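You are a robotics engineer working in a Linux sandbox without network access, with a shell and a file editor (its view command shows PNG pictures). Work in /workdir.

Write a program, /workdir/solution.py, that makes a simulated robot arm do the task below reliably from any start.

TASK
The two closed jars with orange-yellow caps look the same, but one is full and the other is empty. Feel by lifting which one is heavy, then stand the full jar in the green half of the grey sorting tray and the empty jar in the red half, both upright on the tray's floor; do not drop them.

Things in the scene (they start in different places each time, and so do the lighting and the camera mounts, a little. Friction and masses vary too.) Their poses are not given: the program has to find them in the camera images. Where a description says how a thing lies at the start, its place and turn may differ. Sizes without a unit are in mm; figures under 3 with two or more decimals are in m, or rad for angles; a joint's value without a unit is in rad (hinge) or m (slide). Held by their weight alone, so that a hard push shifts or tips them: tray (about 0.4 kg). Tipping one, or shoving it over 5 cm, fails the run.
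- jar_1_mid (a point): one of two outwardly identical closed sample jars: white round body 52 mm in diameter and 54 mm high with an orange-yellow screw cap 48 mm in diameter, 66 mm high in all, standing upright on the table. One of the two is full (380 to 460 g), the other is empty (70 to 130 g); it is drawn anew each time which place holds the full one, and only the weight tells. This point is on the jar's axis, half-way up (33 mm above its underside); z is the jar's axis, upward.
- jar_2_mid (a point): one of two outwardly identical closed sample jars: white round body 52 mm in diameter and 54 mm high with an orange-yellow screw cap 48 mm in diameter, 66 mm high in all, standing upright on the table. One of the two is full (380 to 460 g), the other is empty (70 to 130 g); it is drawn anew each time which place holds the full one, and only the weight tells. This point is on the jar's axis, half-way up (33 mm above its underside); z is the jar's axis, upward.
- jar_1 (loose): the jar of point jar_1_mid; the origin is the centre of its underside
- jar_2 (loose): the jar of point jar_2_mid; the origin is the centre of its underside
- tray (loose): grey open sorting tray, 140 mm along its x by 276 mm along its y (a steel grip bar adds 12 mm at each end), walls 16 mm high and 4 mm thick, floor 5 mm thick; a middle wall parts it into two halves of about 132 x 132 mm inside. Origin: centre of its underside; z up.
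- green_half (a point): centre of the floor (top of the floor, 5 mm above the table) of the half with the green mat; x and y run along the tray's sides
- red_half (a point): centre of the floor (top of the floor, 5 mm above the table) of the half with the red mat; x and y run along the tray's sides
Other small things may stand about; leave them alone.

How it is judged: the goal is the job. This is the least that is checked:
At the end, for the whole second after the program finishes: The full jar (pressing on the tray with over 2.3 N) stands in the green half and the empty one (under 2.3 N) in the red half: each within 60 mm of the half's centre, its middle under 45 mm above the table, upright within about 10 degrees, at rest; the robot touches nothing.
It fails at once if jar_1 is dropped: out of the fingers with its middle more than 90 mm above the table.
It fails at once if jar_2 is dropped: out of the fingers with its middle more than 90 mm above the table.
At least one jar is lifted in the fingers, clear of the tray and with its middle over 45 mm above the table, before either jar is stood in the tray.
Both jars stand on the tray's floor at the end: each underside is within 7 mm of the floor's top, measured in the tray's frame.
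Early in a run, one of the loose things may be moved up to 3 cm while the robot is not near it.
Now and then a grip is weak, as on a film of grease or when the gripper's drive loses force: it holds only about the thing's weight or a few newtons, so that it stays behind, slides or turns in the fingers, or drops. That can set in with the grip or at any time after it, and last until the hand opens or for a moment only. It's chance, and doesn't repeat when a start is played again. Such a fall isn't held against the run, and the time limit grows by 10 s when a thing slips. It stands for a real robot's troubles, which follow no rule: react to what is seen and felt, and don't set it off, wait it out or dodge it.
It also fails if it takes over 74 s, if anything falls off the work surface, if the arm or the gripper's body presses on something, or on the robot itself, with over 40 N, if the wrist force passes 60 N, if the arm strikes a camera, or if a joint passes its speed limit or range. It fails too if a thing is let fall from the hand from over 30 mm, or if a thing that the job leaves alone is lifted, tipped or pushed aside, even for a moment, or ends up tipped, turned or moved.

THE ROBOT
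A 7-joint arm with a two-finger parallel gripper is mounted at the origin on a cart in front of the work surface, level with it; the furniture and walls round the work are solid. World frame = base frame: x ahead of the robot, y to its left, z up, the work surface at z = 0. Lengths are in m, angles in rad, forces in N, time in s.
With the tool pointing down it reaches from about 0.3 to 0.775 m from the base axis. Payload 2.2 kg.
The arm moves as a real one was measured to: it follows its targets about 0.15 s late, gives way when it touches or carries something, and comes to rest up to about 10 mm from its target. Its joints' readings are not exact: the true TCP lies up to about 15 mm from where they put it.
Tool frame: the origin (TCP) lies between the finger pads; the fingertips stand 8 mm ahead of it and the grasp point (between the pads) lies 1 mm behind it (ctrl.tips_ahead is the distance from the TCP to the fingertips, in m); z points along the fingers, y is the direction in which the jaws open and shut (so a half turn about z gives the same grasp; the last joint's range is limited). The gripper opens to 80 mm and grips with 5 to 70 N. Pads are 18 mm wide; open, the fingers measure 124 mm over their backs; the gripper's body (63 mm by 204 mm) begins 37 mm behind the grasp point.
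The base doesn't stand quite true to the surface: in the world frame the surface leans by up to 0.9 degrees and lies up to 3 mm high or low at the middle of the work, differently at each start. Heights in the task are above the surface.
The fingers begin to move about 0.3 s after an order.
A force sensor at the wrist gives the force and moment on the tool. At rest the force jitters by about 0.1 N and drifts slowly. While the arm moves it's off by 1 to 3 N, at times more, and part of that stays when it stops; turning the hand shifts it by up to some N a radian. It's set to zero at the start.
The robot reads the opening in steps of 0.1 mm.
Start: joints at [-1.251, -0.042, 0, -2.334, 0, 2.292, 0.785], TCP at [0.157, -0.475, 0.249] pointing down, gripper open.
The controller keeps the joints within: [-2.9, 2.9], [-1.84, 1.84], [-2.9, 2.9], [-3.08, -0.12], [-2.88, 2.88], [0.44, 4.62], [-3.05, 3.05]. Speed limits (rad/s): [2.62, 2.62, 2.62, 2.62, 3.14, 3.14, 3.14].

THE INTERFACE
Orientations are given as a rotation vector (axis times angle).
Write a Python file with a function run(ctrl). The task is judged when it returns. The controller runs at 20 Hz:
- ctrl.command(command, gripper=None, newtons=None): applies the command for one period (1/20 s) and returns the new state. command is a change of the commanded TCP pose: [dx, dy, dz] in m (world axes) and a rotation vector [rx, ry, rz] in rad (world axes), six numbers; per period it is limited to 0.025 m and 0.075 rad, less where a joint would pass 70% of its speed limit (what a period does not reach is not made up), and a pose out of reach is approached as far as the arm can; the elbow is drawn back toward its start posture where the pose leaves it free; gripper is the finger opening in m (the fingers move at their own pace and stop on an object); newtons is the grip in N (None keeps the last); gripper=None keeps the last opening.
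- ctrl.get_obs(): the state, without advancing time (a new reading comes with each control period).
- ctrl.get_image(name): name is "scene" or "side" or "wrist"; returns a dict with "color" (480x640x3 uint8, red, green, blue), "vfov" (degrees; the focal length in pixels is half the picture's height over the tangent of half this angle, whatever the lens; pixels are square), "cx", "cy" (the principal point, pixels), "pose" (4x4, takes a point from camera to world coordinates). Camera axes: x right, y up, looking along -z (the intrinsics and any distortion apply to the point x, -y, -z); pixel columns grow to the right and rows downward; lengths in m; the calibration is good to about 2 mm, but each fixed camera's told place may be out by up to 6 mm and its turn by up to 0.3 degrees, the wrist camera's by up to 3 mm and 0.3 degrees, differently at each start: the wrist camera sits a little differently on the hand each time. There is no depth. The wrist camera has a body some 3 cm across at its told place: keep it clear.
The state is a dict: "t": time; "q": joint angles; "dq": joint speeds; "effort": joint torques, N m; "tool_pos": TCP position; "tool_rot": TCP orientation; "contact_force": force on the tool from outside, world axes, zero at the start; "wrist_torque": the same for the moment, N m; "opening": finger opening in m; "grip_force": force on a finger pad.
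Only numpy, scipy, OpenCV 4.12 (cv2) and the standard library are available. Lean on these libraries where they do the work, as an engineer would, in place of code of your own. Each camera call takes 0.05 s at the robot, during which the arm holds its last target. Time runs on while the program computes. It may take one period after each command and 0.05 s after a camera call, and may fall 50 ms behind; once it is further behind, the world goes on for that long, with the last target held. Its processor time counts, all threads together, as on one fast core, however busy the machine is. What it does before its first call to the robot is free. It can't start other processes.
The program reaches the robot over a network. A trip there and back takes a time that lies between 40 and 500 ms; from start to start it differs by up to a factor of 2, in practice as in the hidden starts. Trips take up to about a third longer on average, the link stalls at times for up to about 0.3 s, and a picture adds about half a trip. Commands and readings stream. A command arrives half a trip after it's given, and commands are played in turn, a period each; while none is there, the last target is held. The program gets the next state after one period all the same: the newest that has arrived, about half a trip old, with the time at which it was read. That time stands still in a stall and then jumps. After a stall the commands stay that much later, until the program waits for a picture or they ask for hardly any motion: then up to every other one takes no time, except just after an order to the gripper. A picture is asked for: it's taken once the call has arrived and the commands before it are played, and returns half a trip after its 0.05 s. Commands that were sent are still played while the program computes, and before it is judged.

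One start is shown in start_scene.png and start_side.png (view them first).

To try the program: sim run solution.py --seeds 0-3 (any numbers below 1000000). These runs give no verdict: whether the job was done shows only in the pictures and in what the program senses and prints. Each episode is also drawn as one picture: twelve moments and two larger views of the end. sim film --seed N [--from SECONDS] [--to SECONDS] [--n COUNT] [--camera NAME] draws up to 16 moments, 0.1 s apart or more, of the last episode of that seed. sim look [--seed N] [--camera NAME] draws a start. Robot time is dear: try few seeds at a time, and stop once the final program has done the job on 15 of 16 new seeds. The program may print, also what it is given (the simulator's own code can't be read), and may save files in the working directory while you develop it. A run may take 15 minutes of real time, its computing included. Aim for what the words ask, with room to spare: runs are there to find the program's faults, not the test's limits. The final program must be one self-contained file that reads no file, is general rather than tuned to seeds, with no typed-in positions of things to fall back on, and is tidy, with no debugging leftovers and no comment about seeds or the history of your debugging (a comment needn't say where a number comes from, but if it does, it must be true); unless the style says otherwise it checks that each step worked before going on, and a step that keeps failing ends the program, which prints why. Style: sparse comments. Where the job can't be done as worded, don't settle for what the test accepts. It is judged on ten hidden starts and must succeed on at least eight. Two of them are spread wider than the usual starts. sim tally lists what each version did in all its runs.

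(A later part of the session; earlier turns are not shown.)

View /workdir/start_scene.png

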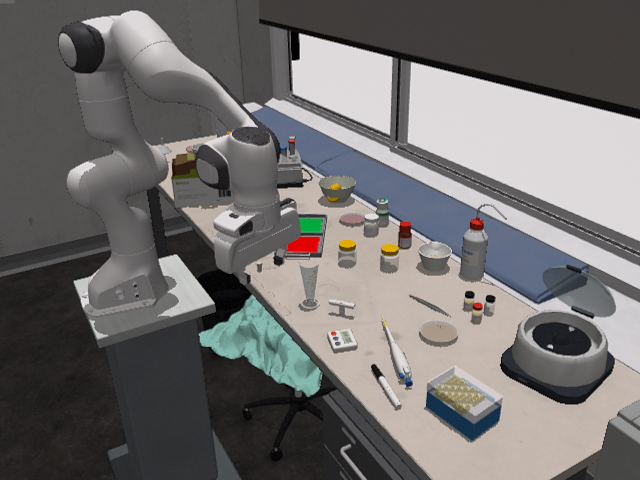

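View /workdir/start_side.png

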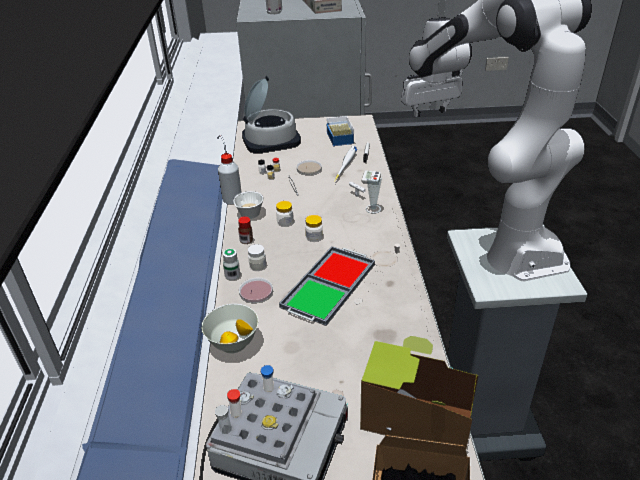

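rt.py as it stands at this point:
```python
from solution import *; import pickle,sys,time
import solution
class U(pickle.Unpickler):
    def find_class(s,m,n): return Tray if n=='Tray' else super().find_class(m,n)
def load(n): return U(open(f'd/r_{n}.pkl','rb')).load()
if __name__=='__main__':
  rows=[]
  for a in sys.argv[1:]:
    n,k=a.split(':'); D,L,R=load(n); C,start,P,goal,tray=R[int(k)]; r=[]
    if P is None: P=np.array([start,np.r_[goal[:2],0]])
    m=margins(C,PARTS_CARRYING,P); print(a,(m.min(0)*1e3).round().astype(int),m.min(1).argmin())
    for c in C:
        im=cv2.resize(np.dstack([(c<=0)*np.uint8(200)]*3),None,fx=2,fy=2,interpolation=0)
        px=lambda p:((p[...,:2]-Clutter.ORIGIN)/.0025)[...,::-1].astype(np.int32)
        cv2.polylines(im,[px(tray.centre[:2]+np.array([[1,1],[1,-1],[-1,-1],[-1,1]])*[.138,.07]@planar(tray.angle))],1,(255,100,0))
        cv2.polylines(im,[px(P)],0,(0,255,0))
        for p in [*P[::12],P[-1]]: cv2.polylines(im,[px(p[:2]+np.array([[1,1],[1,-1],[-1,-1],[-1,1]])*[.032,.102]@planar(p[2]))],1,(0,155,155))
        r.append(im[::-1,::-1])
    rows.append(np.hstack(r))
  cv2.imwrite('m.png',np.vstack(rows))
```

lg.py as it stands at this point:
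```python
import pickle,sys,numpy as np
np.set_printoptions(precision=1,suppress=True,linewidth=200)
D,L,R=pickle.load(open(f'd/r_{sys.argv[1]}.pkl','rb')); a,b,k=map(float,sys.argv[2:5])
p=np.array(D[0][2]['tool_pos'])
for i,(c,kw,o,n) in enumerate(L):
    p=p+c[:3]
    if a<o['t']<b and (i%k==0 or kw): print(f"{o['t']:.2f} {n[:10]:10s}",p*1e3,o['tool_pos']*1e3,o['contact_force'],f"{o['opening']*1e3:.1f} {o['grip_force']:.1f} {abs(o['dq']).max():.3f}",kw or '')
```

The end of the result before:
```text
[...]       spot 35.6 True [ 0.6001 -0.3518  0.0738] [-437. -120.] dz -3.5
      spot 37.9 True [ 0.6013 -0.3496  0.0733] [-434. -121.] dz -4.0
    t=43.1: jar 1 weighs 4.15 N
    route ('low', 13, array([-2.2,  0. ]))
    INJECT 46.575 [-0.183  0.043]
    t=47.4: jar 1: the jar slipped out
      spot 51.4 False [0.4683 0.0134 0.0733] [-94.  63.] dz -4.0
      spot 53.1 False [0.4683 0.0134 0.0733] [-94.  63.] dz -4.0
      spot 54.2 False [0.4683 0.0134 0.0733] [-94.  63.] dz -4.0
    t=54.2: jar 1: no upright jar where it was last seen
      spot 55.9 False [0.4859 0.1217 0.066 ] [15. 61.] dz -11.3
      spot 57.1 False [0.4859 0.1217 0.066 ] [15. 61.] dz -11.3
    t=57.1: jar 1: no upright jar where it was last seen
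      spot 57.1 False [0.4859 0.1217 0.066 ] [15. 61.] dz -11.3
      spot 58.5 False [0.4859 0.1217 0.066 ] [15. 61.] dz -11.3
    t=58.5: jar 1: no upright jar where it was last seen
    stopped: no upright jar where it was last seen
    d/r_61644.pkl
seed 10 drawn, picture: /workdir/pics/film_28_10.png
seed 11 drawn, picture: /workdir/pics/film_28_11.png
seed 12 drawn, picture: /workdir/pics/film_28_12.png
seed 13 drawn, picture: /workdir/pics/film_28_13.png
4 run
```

```bash
cd /workdir; python3 -c "
from rt import *
im=lambda d:d[1]['color'][...,::-1]
rows=[]
for n in (60543,57985,59327,61644):
    D=load(n)[0]; W=[d for d in D if d[0]=='wrist']
    rows.append(np.hstack([im(W[-1]),cv2.resize(im(D[-2])[180:420,160:480],None,fx=2,fy=2),cv2.resize(im(D[-1])[120:360,160:480],None,fx=2,fy=2)]))
cv2.imwrite('m2.png',np.vstack(rows))"; sim film --seed 11 --from 15 --to 16.5 --n 16 --camera side; sed -i 's/D,L,R=pickle.load(open(f.d.r_{sys.argv\[1\]}.pkl.,.rb.))/from rt import load; D,L,R=load(sys.argv[1])/' lg.py; python3 lg.py 60543 11 14 2
```

View /workdir/m2.png

```text
picture: /workdir/pics/part_0_11.png
11.05 step       [ 479.6 -190.1   51.9] [ 472.7 -188.2   56.4] [-0.3 -0.3 -0.7] 80.5 0.0 0.133 
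11.12 step       [ 479.6 -190.1   51.9] [ 473.3 -188.4   53.8] [ 0.4 -0.4 -0.1] 80.5 0.0 0.073 
11.12 step       [ 479.6 -190.1   51.9] [ 473.3 -188.4   53.8] [ 0.4 -0.4 -0.1] 80.5 0.0 0.073 
11.12 step       [ 479.6 -190.1   51.9] [ 473.3 -188.4   53.8] [ 0.4 -0.4 -0.1] 80.5 0.0 0.073 
11.46 step       [ 479.6 -190.1   51.9] [ 475.2 -189.1   53.6] [ 0.  -0.2 -0.2] 80.5 0.0 0.002 {'gripper': 0.0, 'newtons': 45.0}
11.56 step       [ 479.6 -190.1   51.9] [ 475.2 -189.1   53.6] [ 0.  -0.4 -0.1] 80.5 0.0 0.006 
11.66 step       [ 479.6 -190.1   51.9] [ 475.2 -189.    53.6] [ 0.2 -0.4 -0.2] 80.5 0.0 0.008 
11.75 step       [ 479.6 -190.1   51.9] [ 475.2 -189.    53.6] [-0.1 -0.3 -0. ] 80.5 0.0 0.011 
11.86 step       [ 479.6 -190.1   51.9] [ 475.2 -189.    53.6] [ 0.1 -0.3  0.1] 80.5 0.0 0.011 
11.94 step       [ 479.6 -190.1   51.9] [ 475.2 -189.    53.6] [ 0.2 -0.4 -0.2] 80.5 0.0 0.011 
12.05 step       [ 479.6 -190.1   51.9] [ 475.2 -188.9   53.6] [ 0.1 -0.3 -0.2] 77.8 0.0 0.011 
12.15 step       [ 479.6 -190.1   51.9] [ 475.2 -188.9   53.6] [ 0.3 -0.3 -0. ] 68.9 0.0 0.010 
12.25 step       [ 479.6 -190.1   51.9] [ 475.2 -188.9   53.6] [-0.  -0.3  0.1] 59.0 0.0 0.008 
12.36 step       [ 479.6 -190.1   51.9] [ 475.4 -189.1   53.7] [ 0.  -0.6 -0.1] 49.9 45.0 0.013 
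12.82 step       [ 479.6 -190.1   52.1] [ 475.4 -189.1   53.7] [ 0.2 -0.7  0.4] 50.4 9.9 0.004 
12.93 step       [ 479.6 -190.1   52.1] [ 475.4 -189.2   53.7] [ 0.1 -0.7  0.4] 50.4 9.9 0.003 
12.96 step       [ 479.6 -190.1   52.1] [ 475.4 -189.1   53.7] [ 0.3 -0.6  0.4] 50.4 9.9 0.003 
13.12 step       [ 479.6 -190.1   52.1] [ 475.4 -189.1   53.7] [ 0.  -0.6  0.5] 50.4 9.9 0.005 
13.22 step       [ 479.6 -190.1   52.1] [ 475.4 -189.1   53.7] [ 0.  -0.6  0.4] 50.4 9.9 0.004 
13.32 step       [ 479.6 -190.1   50.4] [ 475.4 -189.1   53.7] [ 0.2 -0.9  0.6] 50.4 9.9 0.004 
13.42 step       [ 479.6 -190.1   46.9] [ 475.4 -189.2   53.7] [ 0.1 -0.7  0.5] 50.4 9.9 0.006 
13.52 step       [ 479.6 -190.1   43.4] [ 475.4 -189.2   53.7] [ 0.1 -0.8  0.5] 50.4 9.9 0.006 
13.62 step       [ 479.6 -190.1   39.9] [ 475.4 -189.1   53.6] [-0.  -0.7  1.4] 50.4 9.9 0.008 
13.72 step       [ 479.6 -190.1   36.4] [ 475.2 -189.    52.2] [ 0.1 -0.9  1.5] 50.5 9.9 0.054 
13.82 step       [ 479.6 -190.1   32.9] [ 474.6 -189.    49.4] [ 0.1 -1.6  1.2] 50.6 9.9 0.087 
13.92 step       [ 479.6 -190.1   29.4] [ 474.1 -188.9   45.4] [ 0.2 -1.   1.4] 50.8 9.9 0.104
```

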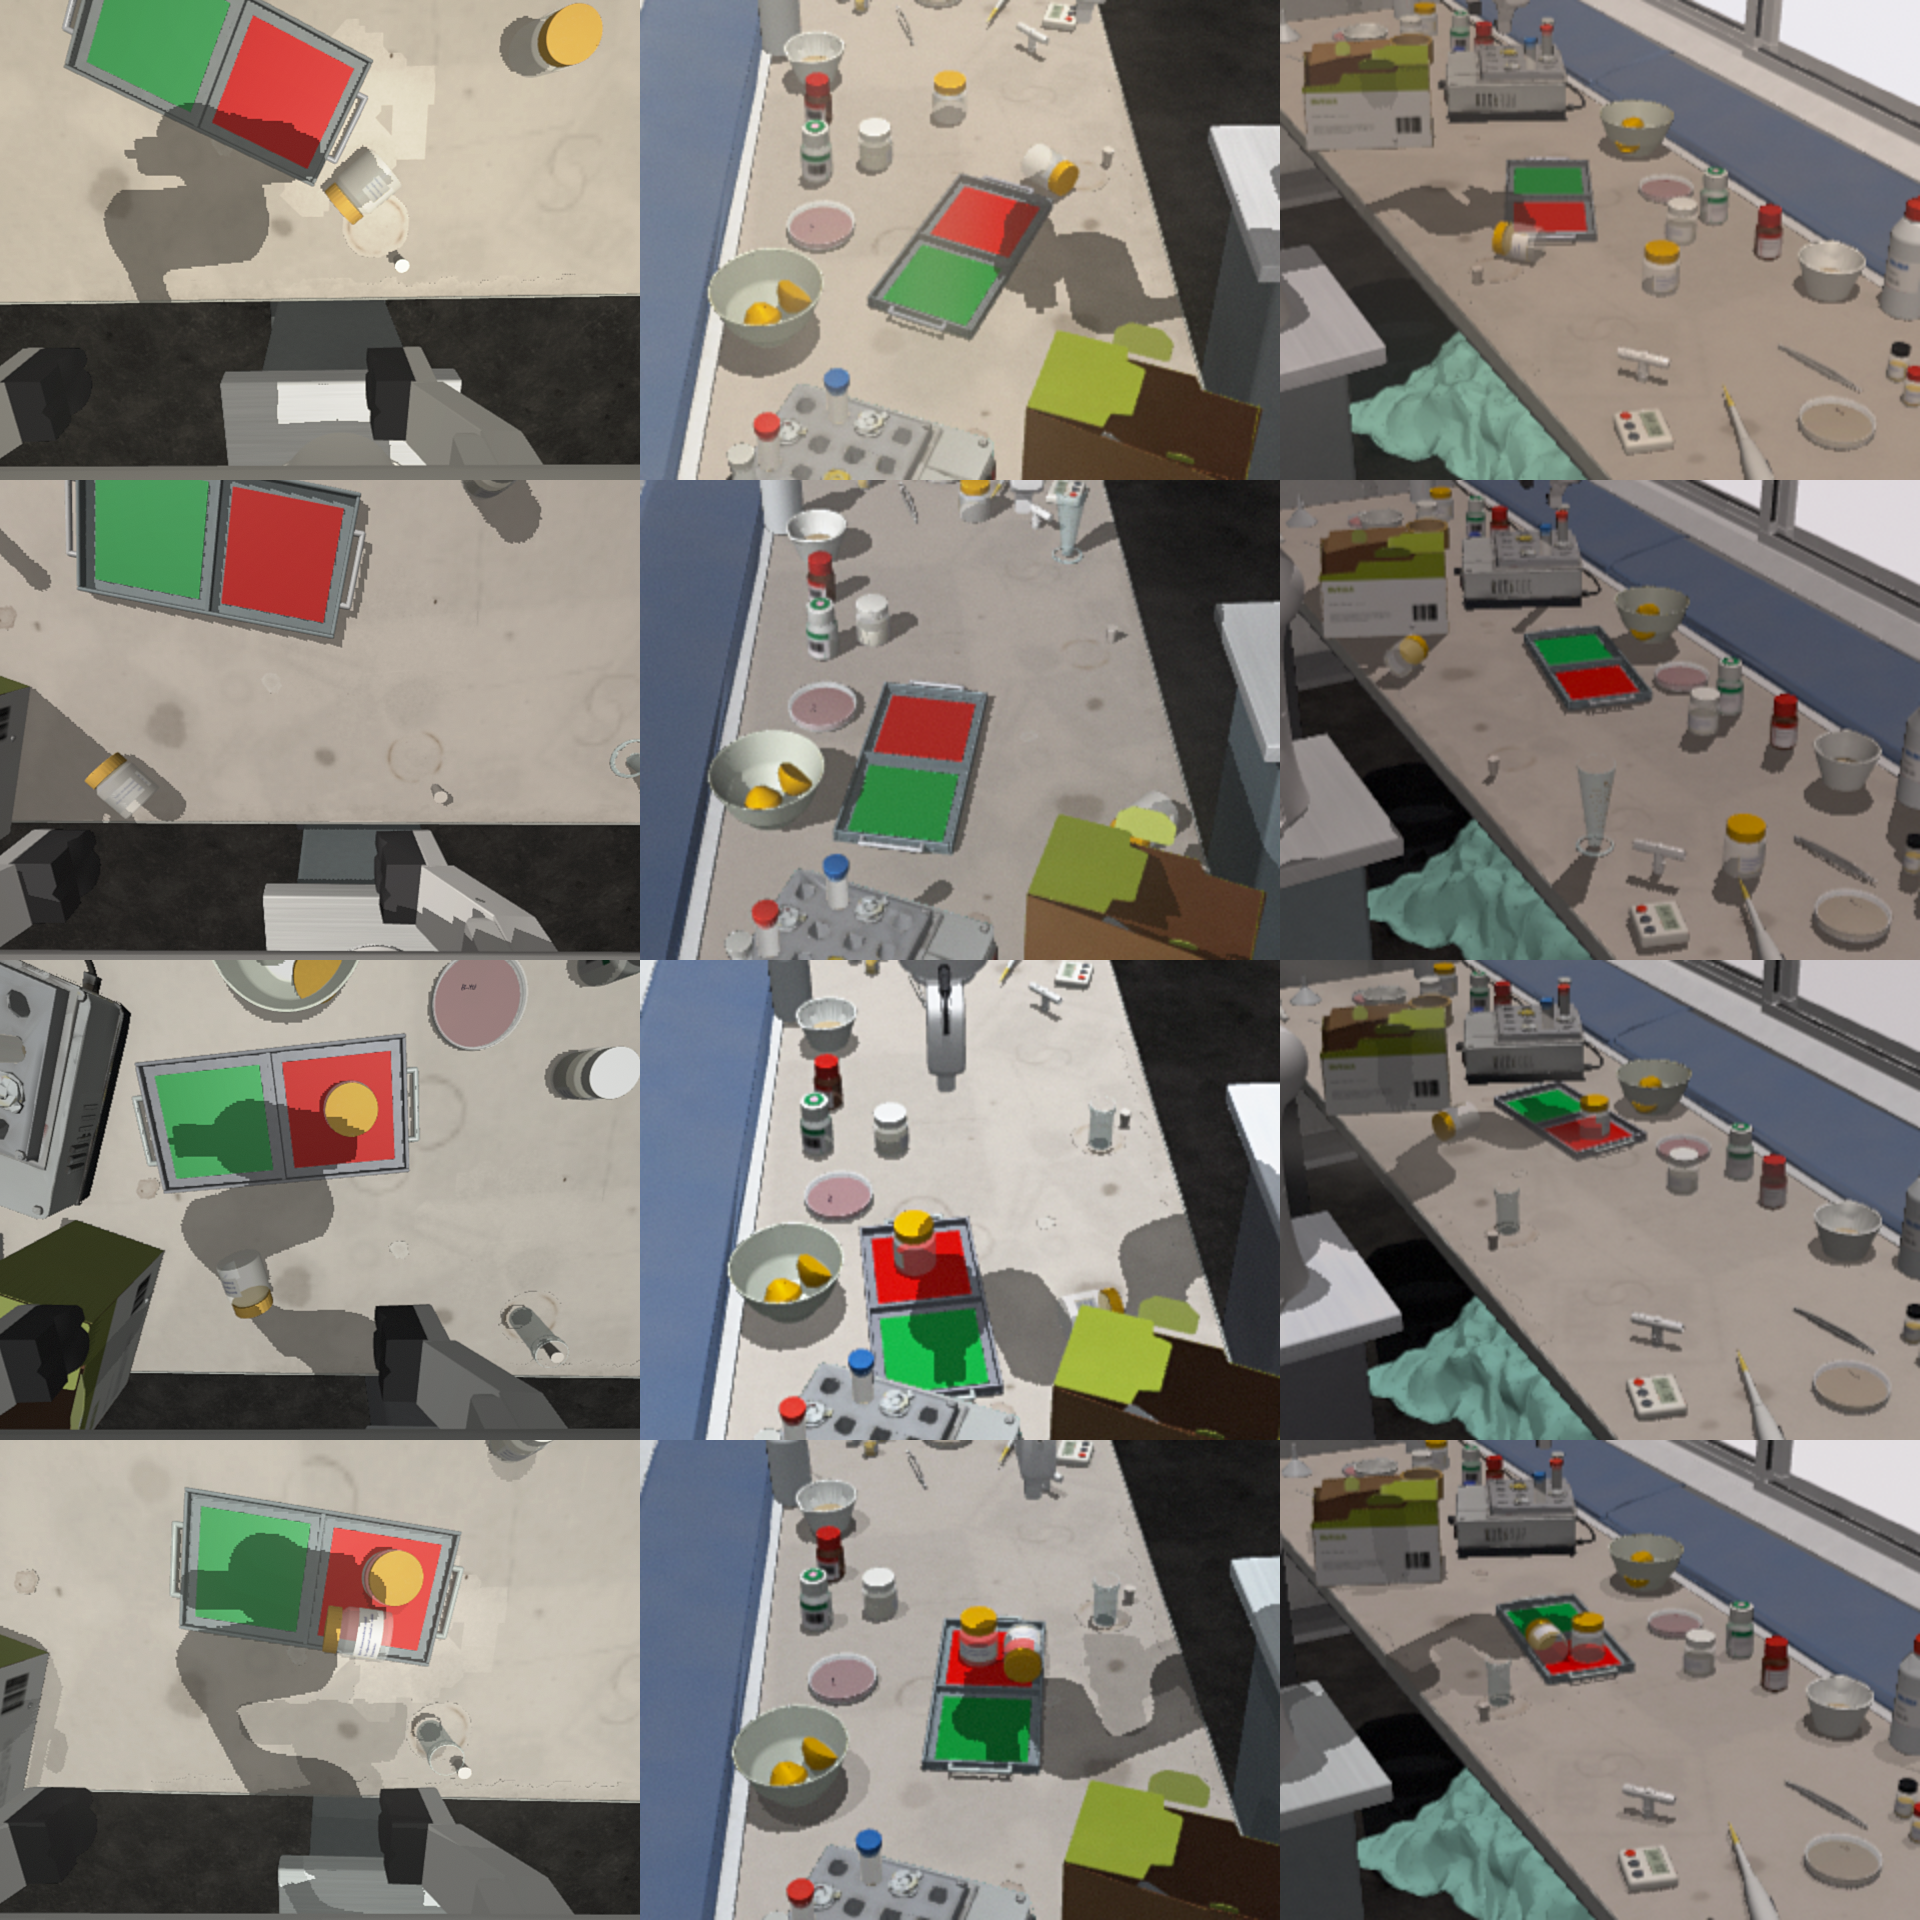

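View /workdir/pics/part_0_11.png

```bash
cd /workdir; python3 lg.py 57985 14.8 16.2 1; echo; python3 lg.py 60543 22.7 24.2 1; echo;  python3 lg.py 59327 17.7 19 1; sim film --seed 11 --from 15 --to 16.5 --n 16 --camera wrist
```

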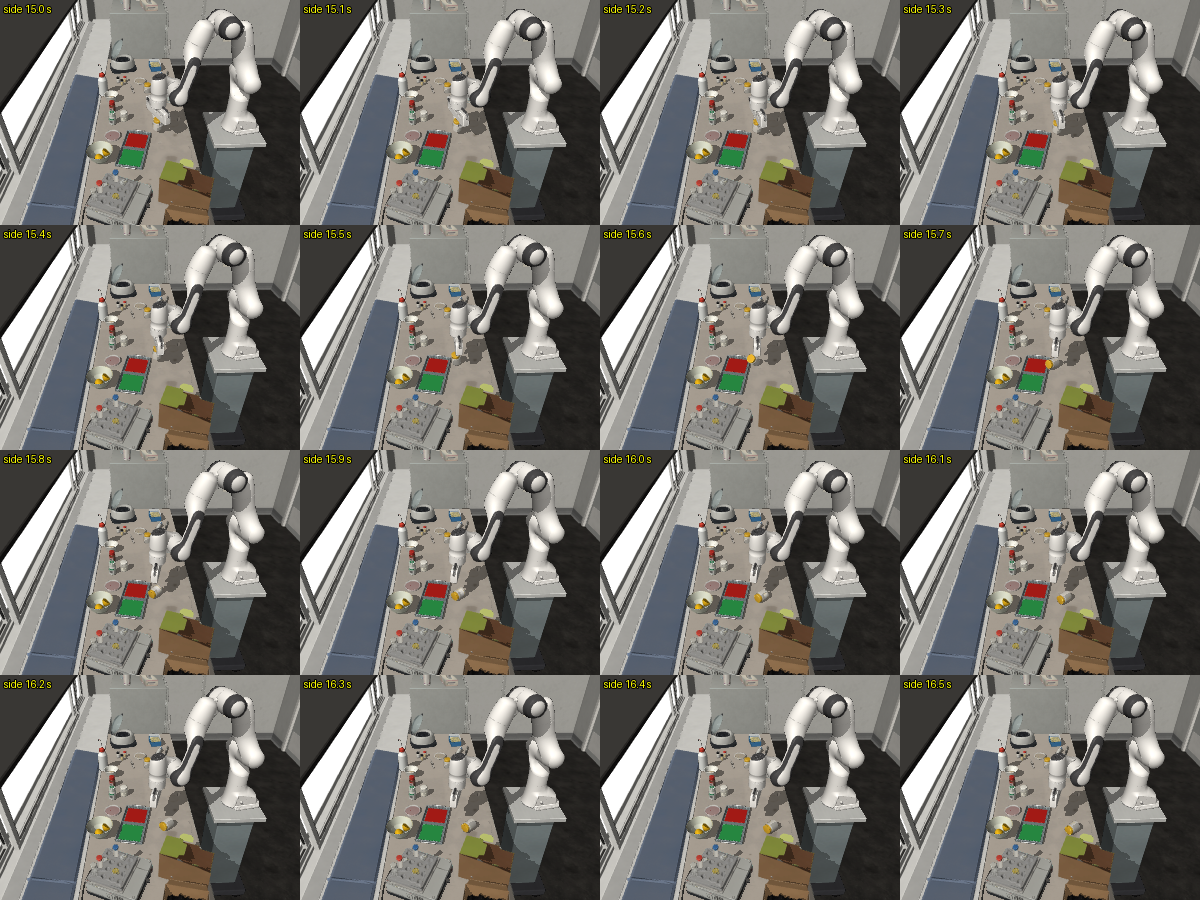

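```text
14.81 step       [466.4  47.4  92.5] [465.6   9.7  81.3] [-0.3  0.4 -4.3] 49.7 44.9 0.537 
14.87 step       [467.1  52.3  92.6] [465.1  19.5  81.7] [-0.3  2.3 -3.9] 49.7 44.9 0.831 
14.92 step       [467.5  57.   92.7] [465.   28.5  82.2] [ 1.   0.7 -4. ] 49.7 44.9 0.968 
14.96 step       [467.9  62.2  92.8] [465.   35.6  82.7] [ 1.3  1.4 -2.8] 49.7 44.9 1.145 
15.00 step       [468.8  68.3  92.9] [465.2  42.2  83.2] [ 0.1  0.5 -4. ] 49.7 44.9 1.251 {'gripper': 0.056}
15.07 step       [470.4  75.5  93. ] [465.8  51.   84. ] [-0.5  1.7 -4.2] 49.7 44.9 1.329 
15.11 step       [472.8  83.4  93.1] [466.3  55.3  84.6] [ 0.8  0.8 -3.8] 49.7 44.9 1.350 
15.11 step       [475.6  91.2  93.2] [466.3  55.3  84.6] [ 0.8  0.8 -3.8] 49.7 44.9 1.350 
15.11 step       [478.3  99.   93.3] [466.3  55.3  84.6] [ 0.8  0.8 -3.8] 49.7 44.9 1.350 {'gripper': 0.0}
15.11 step       [479.9 104.9  93.3] [466.3  55.3  84.6] [ 0.8  0.8 -3.8] 49.7 44.9 1.350 
15.32 step       [480.9 109.6  93.3] [468.8  75.6  88. ] [ 0.4  0.2 -4.1] 49.7 44.9 1.110 
15.37 step       [481.3 114.4  93.3] [469.6  81.2  89.1] [-0.5  1.8 -3.9] 50.0 25.0 0.734 
15.41 step       [481.3 114.4  93.3] [470.   84.6  89.8] [-0.9  1.4 -0.6] 52.0 0.0 0.543 
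15.47 step       [481.3 114.4  93.3] [471.7  87.8  91.2] [-0.6 -1.1 -0.6] 54.8 0.0 0.696 
15.51 step       [481.3 114.4  93.3] [473.3  90.3  92.6] [-0.6 -1.3 -1.2] 55.5 0.0 0.900 
15.57 step       [481.3 114.4  93.3] [475.7  95.5  94.8] [-0.4 -0.4 -0. ] 55.8 0.0 1.141 
15.62 step       [481.3 114.4  93.3] [477.2 101.1  96.2] [0.8 0.4 0.9] 55.9 0.0 1.261 
15.66 step       [481.3 114.4  93.3] [478.1 106.   96.9] [1.8 1.3 1.8] 55.9 0.0 1.249 
15.72 step       [481.3 114.4  93.3] [478.5 112.2  97. ] [0.2 0.8 1.3] 54.4 0.0 0.819 
15.75 step       [481.3 114.4  93.3] [478.4 114.6  96.7] [-0.4  0.6  1.2] 51.9 0.0 0.604 
15.81 step       [481.3 114.4  93.3] [478.3 116.5  95.8] [0.  0.9 0.7] 46.8 0.0 0.326 
15.86 step       [481.3 114.4  93.3] [478.3 116.   95. ] [-0.2  0.2  0.7] 41.9 0.0 0.174 
15.92 step       [481.3 114.4  93.3] [478.5 114.3  94.4] [ 0.1 -0.6 -0.2] 36.2 0.0 0.077 
15.97 step       [481.3 114.4  93.3] [478.8 112.9  94.1] [ 0.7 -0.5 -0.2] 31.2 0.0 0.046 
16.02 step       [481.3 114.4  93.3] [479.1 112.1  94.1] [ 0.7 -0.3  0.4] 26.2 0.0 0.032 
16.07 step       [481.3 114.4  93.5] [479.3 111.9  94.2] [ 0.3 -0.2  0.3] 21.2 0.0 0.033 
16.11 step       [481.3 114.4  94.1] [479.4 111.9  94.3] [0.2 0.4 0.1] 17.0 0.0 0.024 
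16.17 step       [481.3 114.4  95.3] [479.5 111.9  94.3] [0.1 0.3 0.1] 11.2 0.0 0.016 

22.75 step       [ 466.5 -144.4   98.5] [ 478.6 -183.1   86.3] [ 1.4 -2.1 -3.9] 49.6 45.0 0.199 
22.80 step       [ 466.3 -136.1   98.6] [ 476.2 -177.2   85.7] [ 0.6 -2.  -4.5] 49.6 45.0 0.247 
22.85 step       [ 466.4 -127.8   98.7] [ 474.  -169.4   85.4] [-1.1 -0.6 -3.9] 49.6 45.0 0.271 
22.89 step       [ 466.7 -119.5   98.8] [ 472.4 -161.8   85.4] [-0.  -1.5 -5.3] 49.6 44.9 0.322 {'gripper': 0.056}
22.94 step       [ 467.6 -111.3   98.9] [ 471.1 -152.1   85.9] [-0.1 -0.7 -5.9] 49.6 44.9 0.360 
22.99 step       [ 469.  -103.2   99. ] [ 470.2 -142.3   86.7] [ 0.5 -0.3 -3.4] 49.6 45.0 0.378 
23.05 step       [471.  -95.1  99. ] [ 469.6 -131.1   87.7] [ 0.3  0.4 -3.6] 49.6 45.0 0.381 
23.11 step       [473.8 -87.3  99.1] [ 469.4 -120.6   88.7] [ 0.2 -1.3 -3.1] 49.6 45.0 0.377 {'gripper': 0.0}
23.15 step       [476.9 -79.7  99.2] [ 469.5 -113.5   89.3] [-0.4  0.1 -3.6] 49.6 45.0 0.375 
23.21 step       [480.7 -72.3  99.3] [ 470.1 -104.    90. ] [-0.3 -0.4 -4.1] 49.6 44.9 0.374 
23.25 step       [484.6 -65.   99.4] [471.  -97.5  90.4] [-0.3 -1.  -3.7] 50.2 12.8 0.374 
23.30 step       [488.7 -57.8  99.5] [472.9 -89.8  91.1] [ 0.8 -1.3  1.2] 53.0 0.0 0.375 
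23.36 step       [492.9 -50.7  99.6] [475.7 -81.   92.7] [-0.5 -1.6  0.7] 55.1 0.0 0.373 
23.41 step       [496.8 -43.4  99.6] [478.6 -73.5  94.3] [-0.8 -0.5 -0.2] 55.7 0.0 0.369 
23.45 step       [500.7 -36.   99.6] [481.4 -67.3  95.6] [-0.3 -0.3 -0.1] 55.5 0.0 0.363 
23.51 step       [503.5 -28.3  99.6] [485.4 -58.7  97.4] [0.  1.5 0.3] 51.9 0.0 0.354 
23.56 step       [506.2 -20.4  99.6] [489.  -51.5  99.2] [ 0.3 -0.   0.1] 47.5 0.0 0.347 
23.60 step       [508.2 -12.4  99.6] [491.9 -45.6 100.7] [ 0.6 -0.9  1. ] 43.6 0.0 0.342 
23.66 step       [510.3  -4.4  99.6] [495.9 -37.1 102.4] [ 0.2 -0.8  0.8] 37.8 0.0 0.342 
23.71 step       [510.3  -4.4  99.6] [498.9 -29.7 103.4] [-0.1  1.   0.6] 32.9 0.0 0.342 
23.75 step       [510.3  -4.4  99.6] [501.2 -23.3 103.7] [1.  0.1 1. ] 28.6 0.0 0.347 
23.80 step       [510.3  -4.4  99.6] [503.6 -15.4 103.6] [-0.4  0.4  0.1] 23.7 0.0 0.349 
23.85 step       [510.3  -4.4  99.6] [505.6  -7.9 103.1] [0.3 1.6 0.2] 18.6 0.0 0.281 
23.91 step       [510.3  -4.4  99.6] [507.   -1.8 102.3] [ 1.2  1.4 -0.1] 12.9 0.0 0.150 
23.95 step       [510.3  -4.4  99.6] [507.5   0.3 101.7] [ 0.   1.3 -0.6] 8.7 0.0 0.070 
24.01 step       [510.3  -4.4  99.6] [507.8   0.5 101. ] [ 0.2  0.2 -0.2] 3.2 0.0 0.032 
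24.05 step       [510.3  -4.4  99.7] [507.8  -0.4 100.7] [ 0.2 -1.  -0.3] 1.3 0.0 0.049 
24.10 step       [510.3  -4.4 100.3] [507.9  -1.8 100.5] [ 0.3 -0.9  0.2] 0.5 0.0 0.047 
24.15 step       [510.3  -4.4 101.4] [508.   -2.9 100.5] [ 0.2 -0.8  0. ] 0.4 0.0 0.030 

17.72 step       [ 402.5 -189.    97. ] [ 426.4 -231.5   88.7] [-0.3 -3.2 -0.6] 49.6 45.0 0.965 
17.77 step       [ 401.8 -180.6   96.9] [ 422.4 -225.7   87.8] [-2.2 -2.2 -1.7] 49.6 45.0 0.705 
17.82 step       [ 401.5 -172.2   96.8] [ 418.1 -218.4   87.1] [-1.3 -2.8 -1.6] 49.6 45.0 0.421 {'gripper': 0.056}
17.85 step       [ 401.7 -163.8   96.7] [ 415.3 -213.    86.9] [-2.5 -1.7 -2.8] 49.6 45.0 0.399 
17.92 step       [ 402.2 -155.5   96.6] [ 410.3 -201.7   87.2] [-1.1 -0.9  0.7] 49.6 45.0 0.382 
17.97 step       [ 403.5 -147.1   96.5] [ 407.6 -193.2   87.8] [ 0.8 -0.7  1.3] 49.6 45.0 0.353 
18.01 step       [ 405.6 -139.    96.4] [ 406.1 -186.1   88.5] [-0.3 -0.6  0.6] 49.6 45.0 0.324 {'gripper': 0.0}
18.06 step       [ 408.5 -131.2   96.3] [ 404.8 -177.7   89.3] [-1.4  0.2 -0.2] 49.6 45.0 0.285 
18.09 step       [ 412.5 -123.8   96.3] [ 404.4 -172.    89.7] [-0.9 -0.8 -0.9] 49.6 45.0 0.261 
18.15 step       [ 417.  -116.7   96.2] [ 404.2 -162.    90.2] [-0.3 -1.8 -0.6] 49.6 45.0 0.278 
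18.22 step       [ 422.2 -110.1   96.2] [ 405.  -150.5   90.5] [ 0.4 -0.2  0.8] 50.5 8.5 0.332 
18.26 step       [ 422.2 -110.1   96.2] [ 406.1 -143.4   90.7] [0.  0.4 0.7] 53.0 0.0 0.357 
18.32 step       [ 422.2 -110.1   96.2] [ 408.8 -133.8   91.3] [-0.2  0.4  0.3] 55.1 0.0 0.379 
18.37 step       [ 422.2 -110.1   96.2] [ 411.9 -125.9   91.9] [ 0.9  0.7 -0.1] 55.7 0.0 0.383 
18.42 step       [ 422.2 -110.1   96.2] [ 415.  -118.3   92.4] [-0.3  0.3 -0.2] 55.2 0.0 0.377 
18.47 step       [ 422.2 -110.1   96.2] [ 418.  -111.7   93. ] [0.6 1.8 0.4] 51.9 0.0 0.285 
18.50 step       [ 422.2 -110.1   96.2] [ 419.5 -108.4   93.3] [ 0.8  2.2 -0.2] 49.0 0.0 0.205 
18.56 step       [ 422.2 -110.1   96.2] [ 421.  -105.4   93.7] [0.1 0.7 0.7] 43.6 0.0 0.080 
18.61 step       [ 422.2 -110.1   96.2] [ 421.3 -105.1   93.8] [0.1 0.1 0.5] 38.6 0.0 0.026 
18.67 step       [ 422.2 -110.1   96.4] [ 420.9 -106.5   93.8] [-0.2  0.1 -0. ] 32.9 0.0 0.070 
18.71 step       [ 422.2 -110.1   97.2] [ 420.5 -107.8   93.7] [0.6 0.  0.6] 28.6 0.0 0.071 
18.77 step       [ 422.2 -110.1   98.7] [ 420.1 -109.4   93.7] [-0.3 -0.1  0.6] 22.9 0.0 0.050 
18.79 step       [ 422.2 -110.1  100.8] [ 420.  -109.8   93.7] [ 0.3 -0.2  0.3] 20.4 0.0 0.044 
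18.86 step       [ 422.2 -110.1  103.3] [ 419.8 -110.4   93.6] [-0.1 -0.1  0.3] 13.7 0.0 0.040 
18.92 step       [ 422.2 -110.1  105.9] [ 419.8 -110.3   93.6] [-0.1 -0.3  0.7] 7.8 0.0 0.055 
18.98 step       [ 422.2 -110.1  108. ] [ 420.1 -110.1   93.7] [0.2 0.4 0.1] 2.7 0.0 0.061 
picture: /workdir/pics/part_1_11.png
```

View /workdir/pics/part_1_11.png

```bash
cd /workdir; sim film --seed 12 --from 18.1 --to 19.2 --n 12 --camera wrist; sim film --seed 10 --from 23.2 --to 24.3 --n 12 --camera wrist; python3 -c "
import cv2,numpy as np,glob,os
f=sorted(glob.glob('pics/part_*'),key=os.path.getmtime)[-2:]
cv2.imwrite('m.png',np.vstack([cv2.imread(x) for x in f]))"
```

View /workdir/m.png

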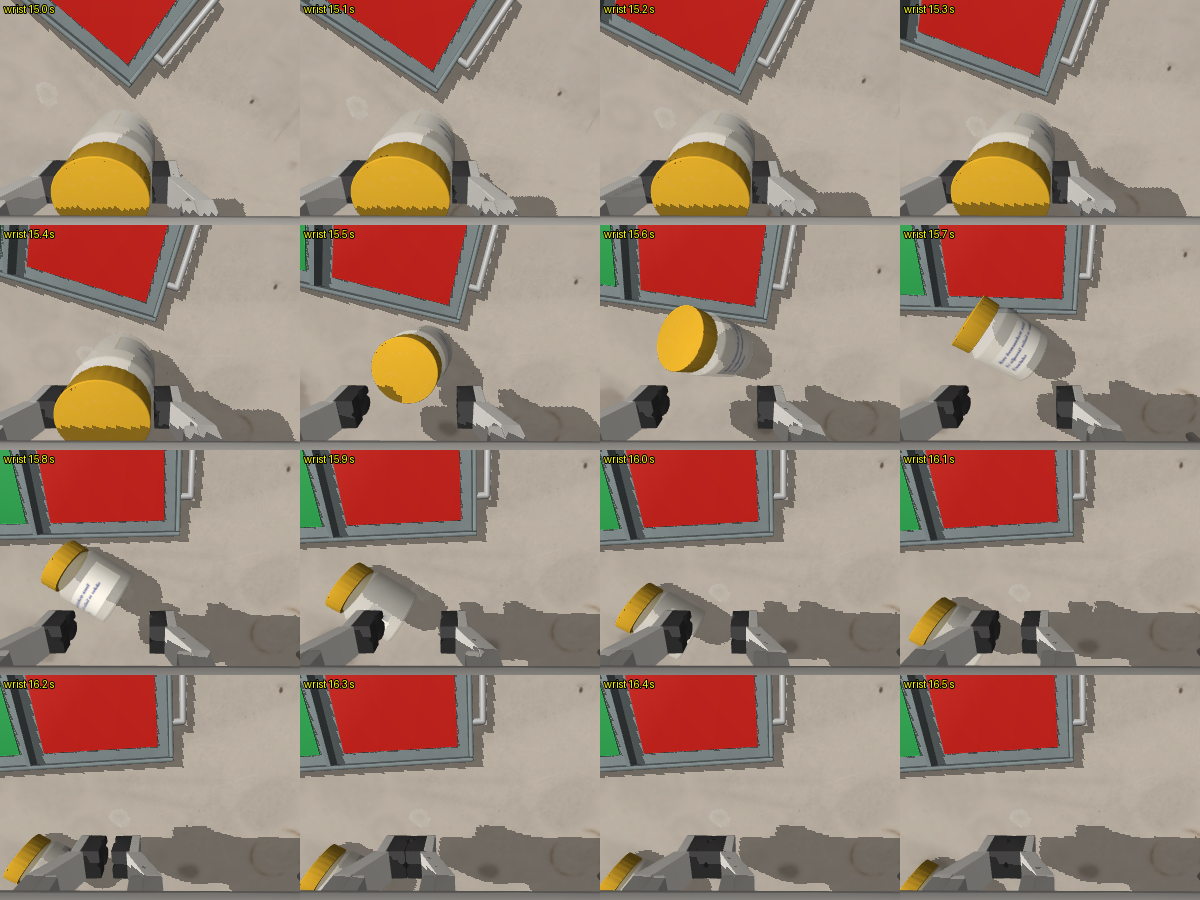

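```text
picture: /workdir/pics/part_2_12.png
picture: /workdir/pics/part_3_10.png
```

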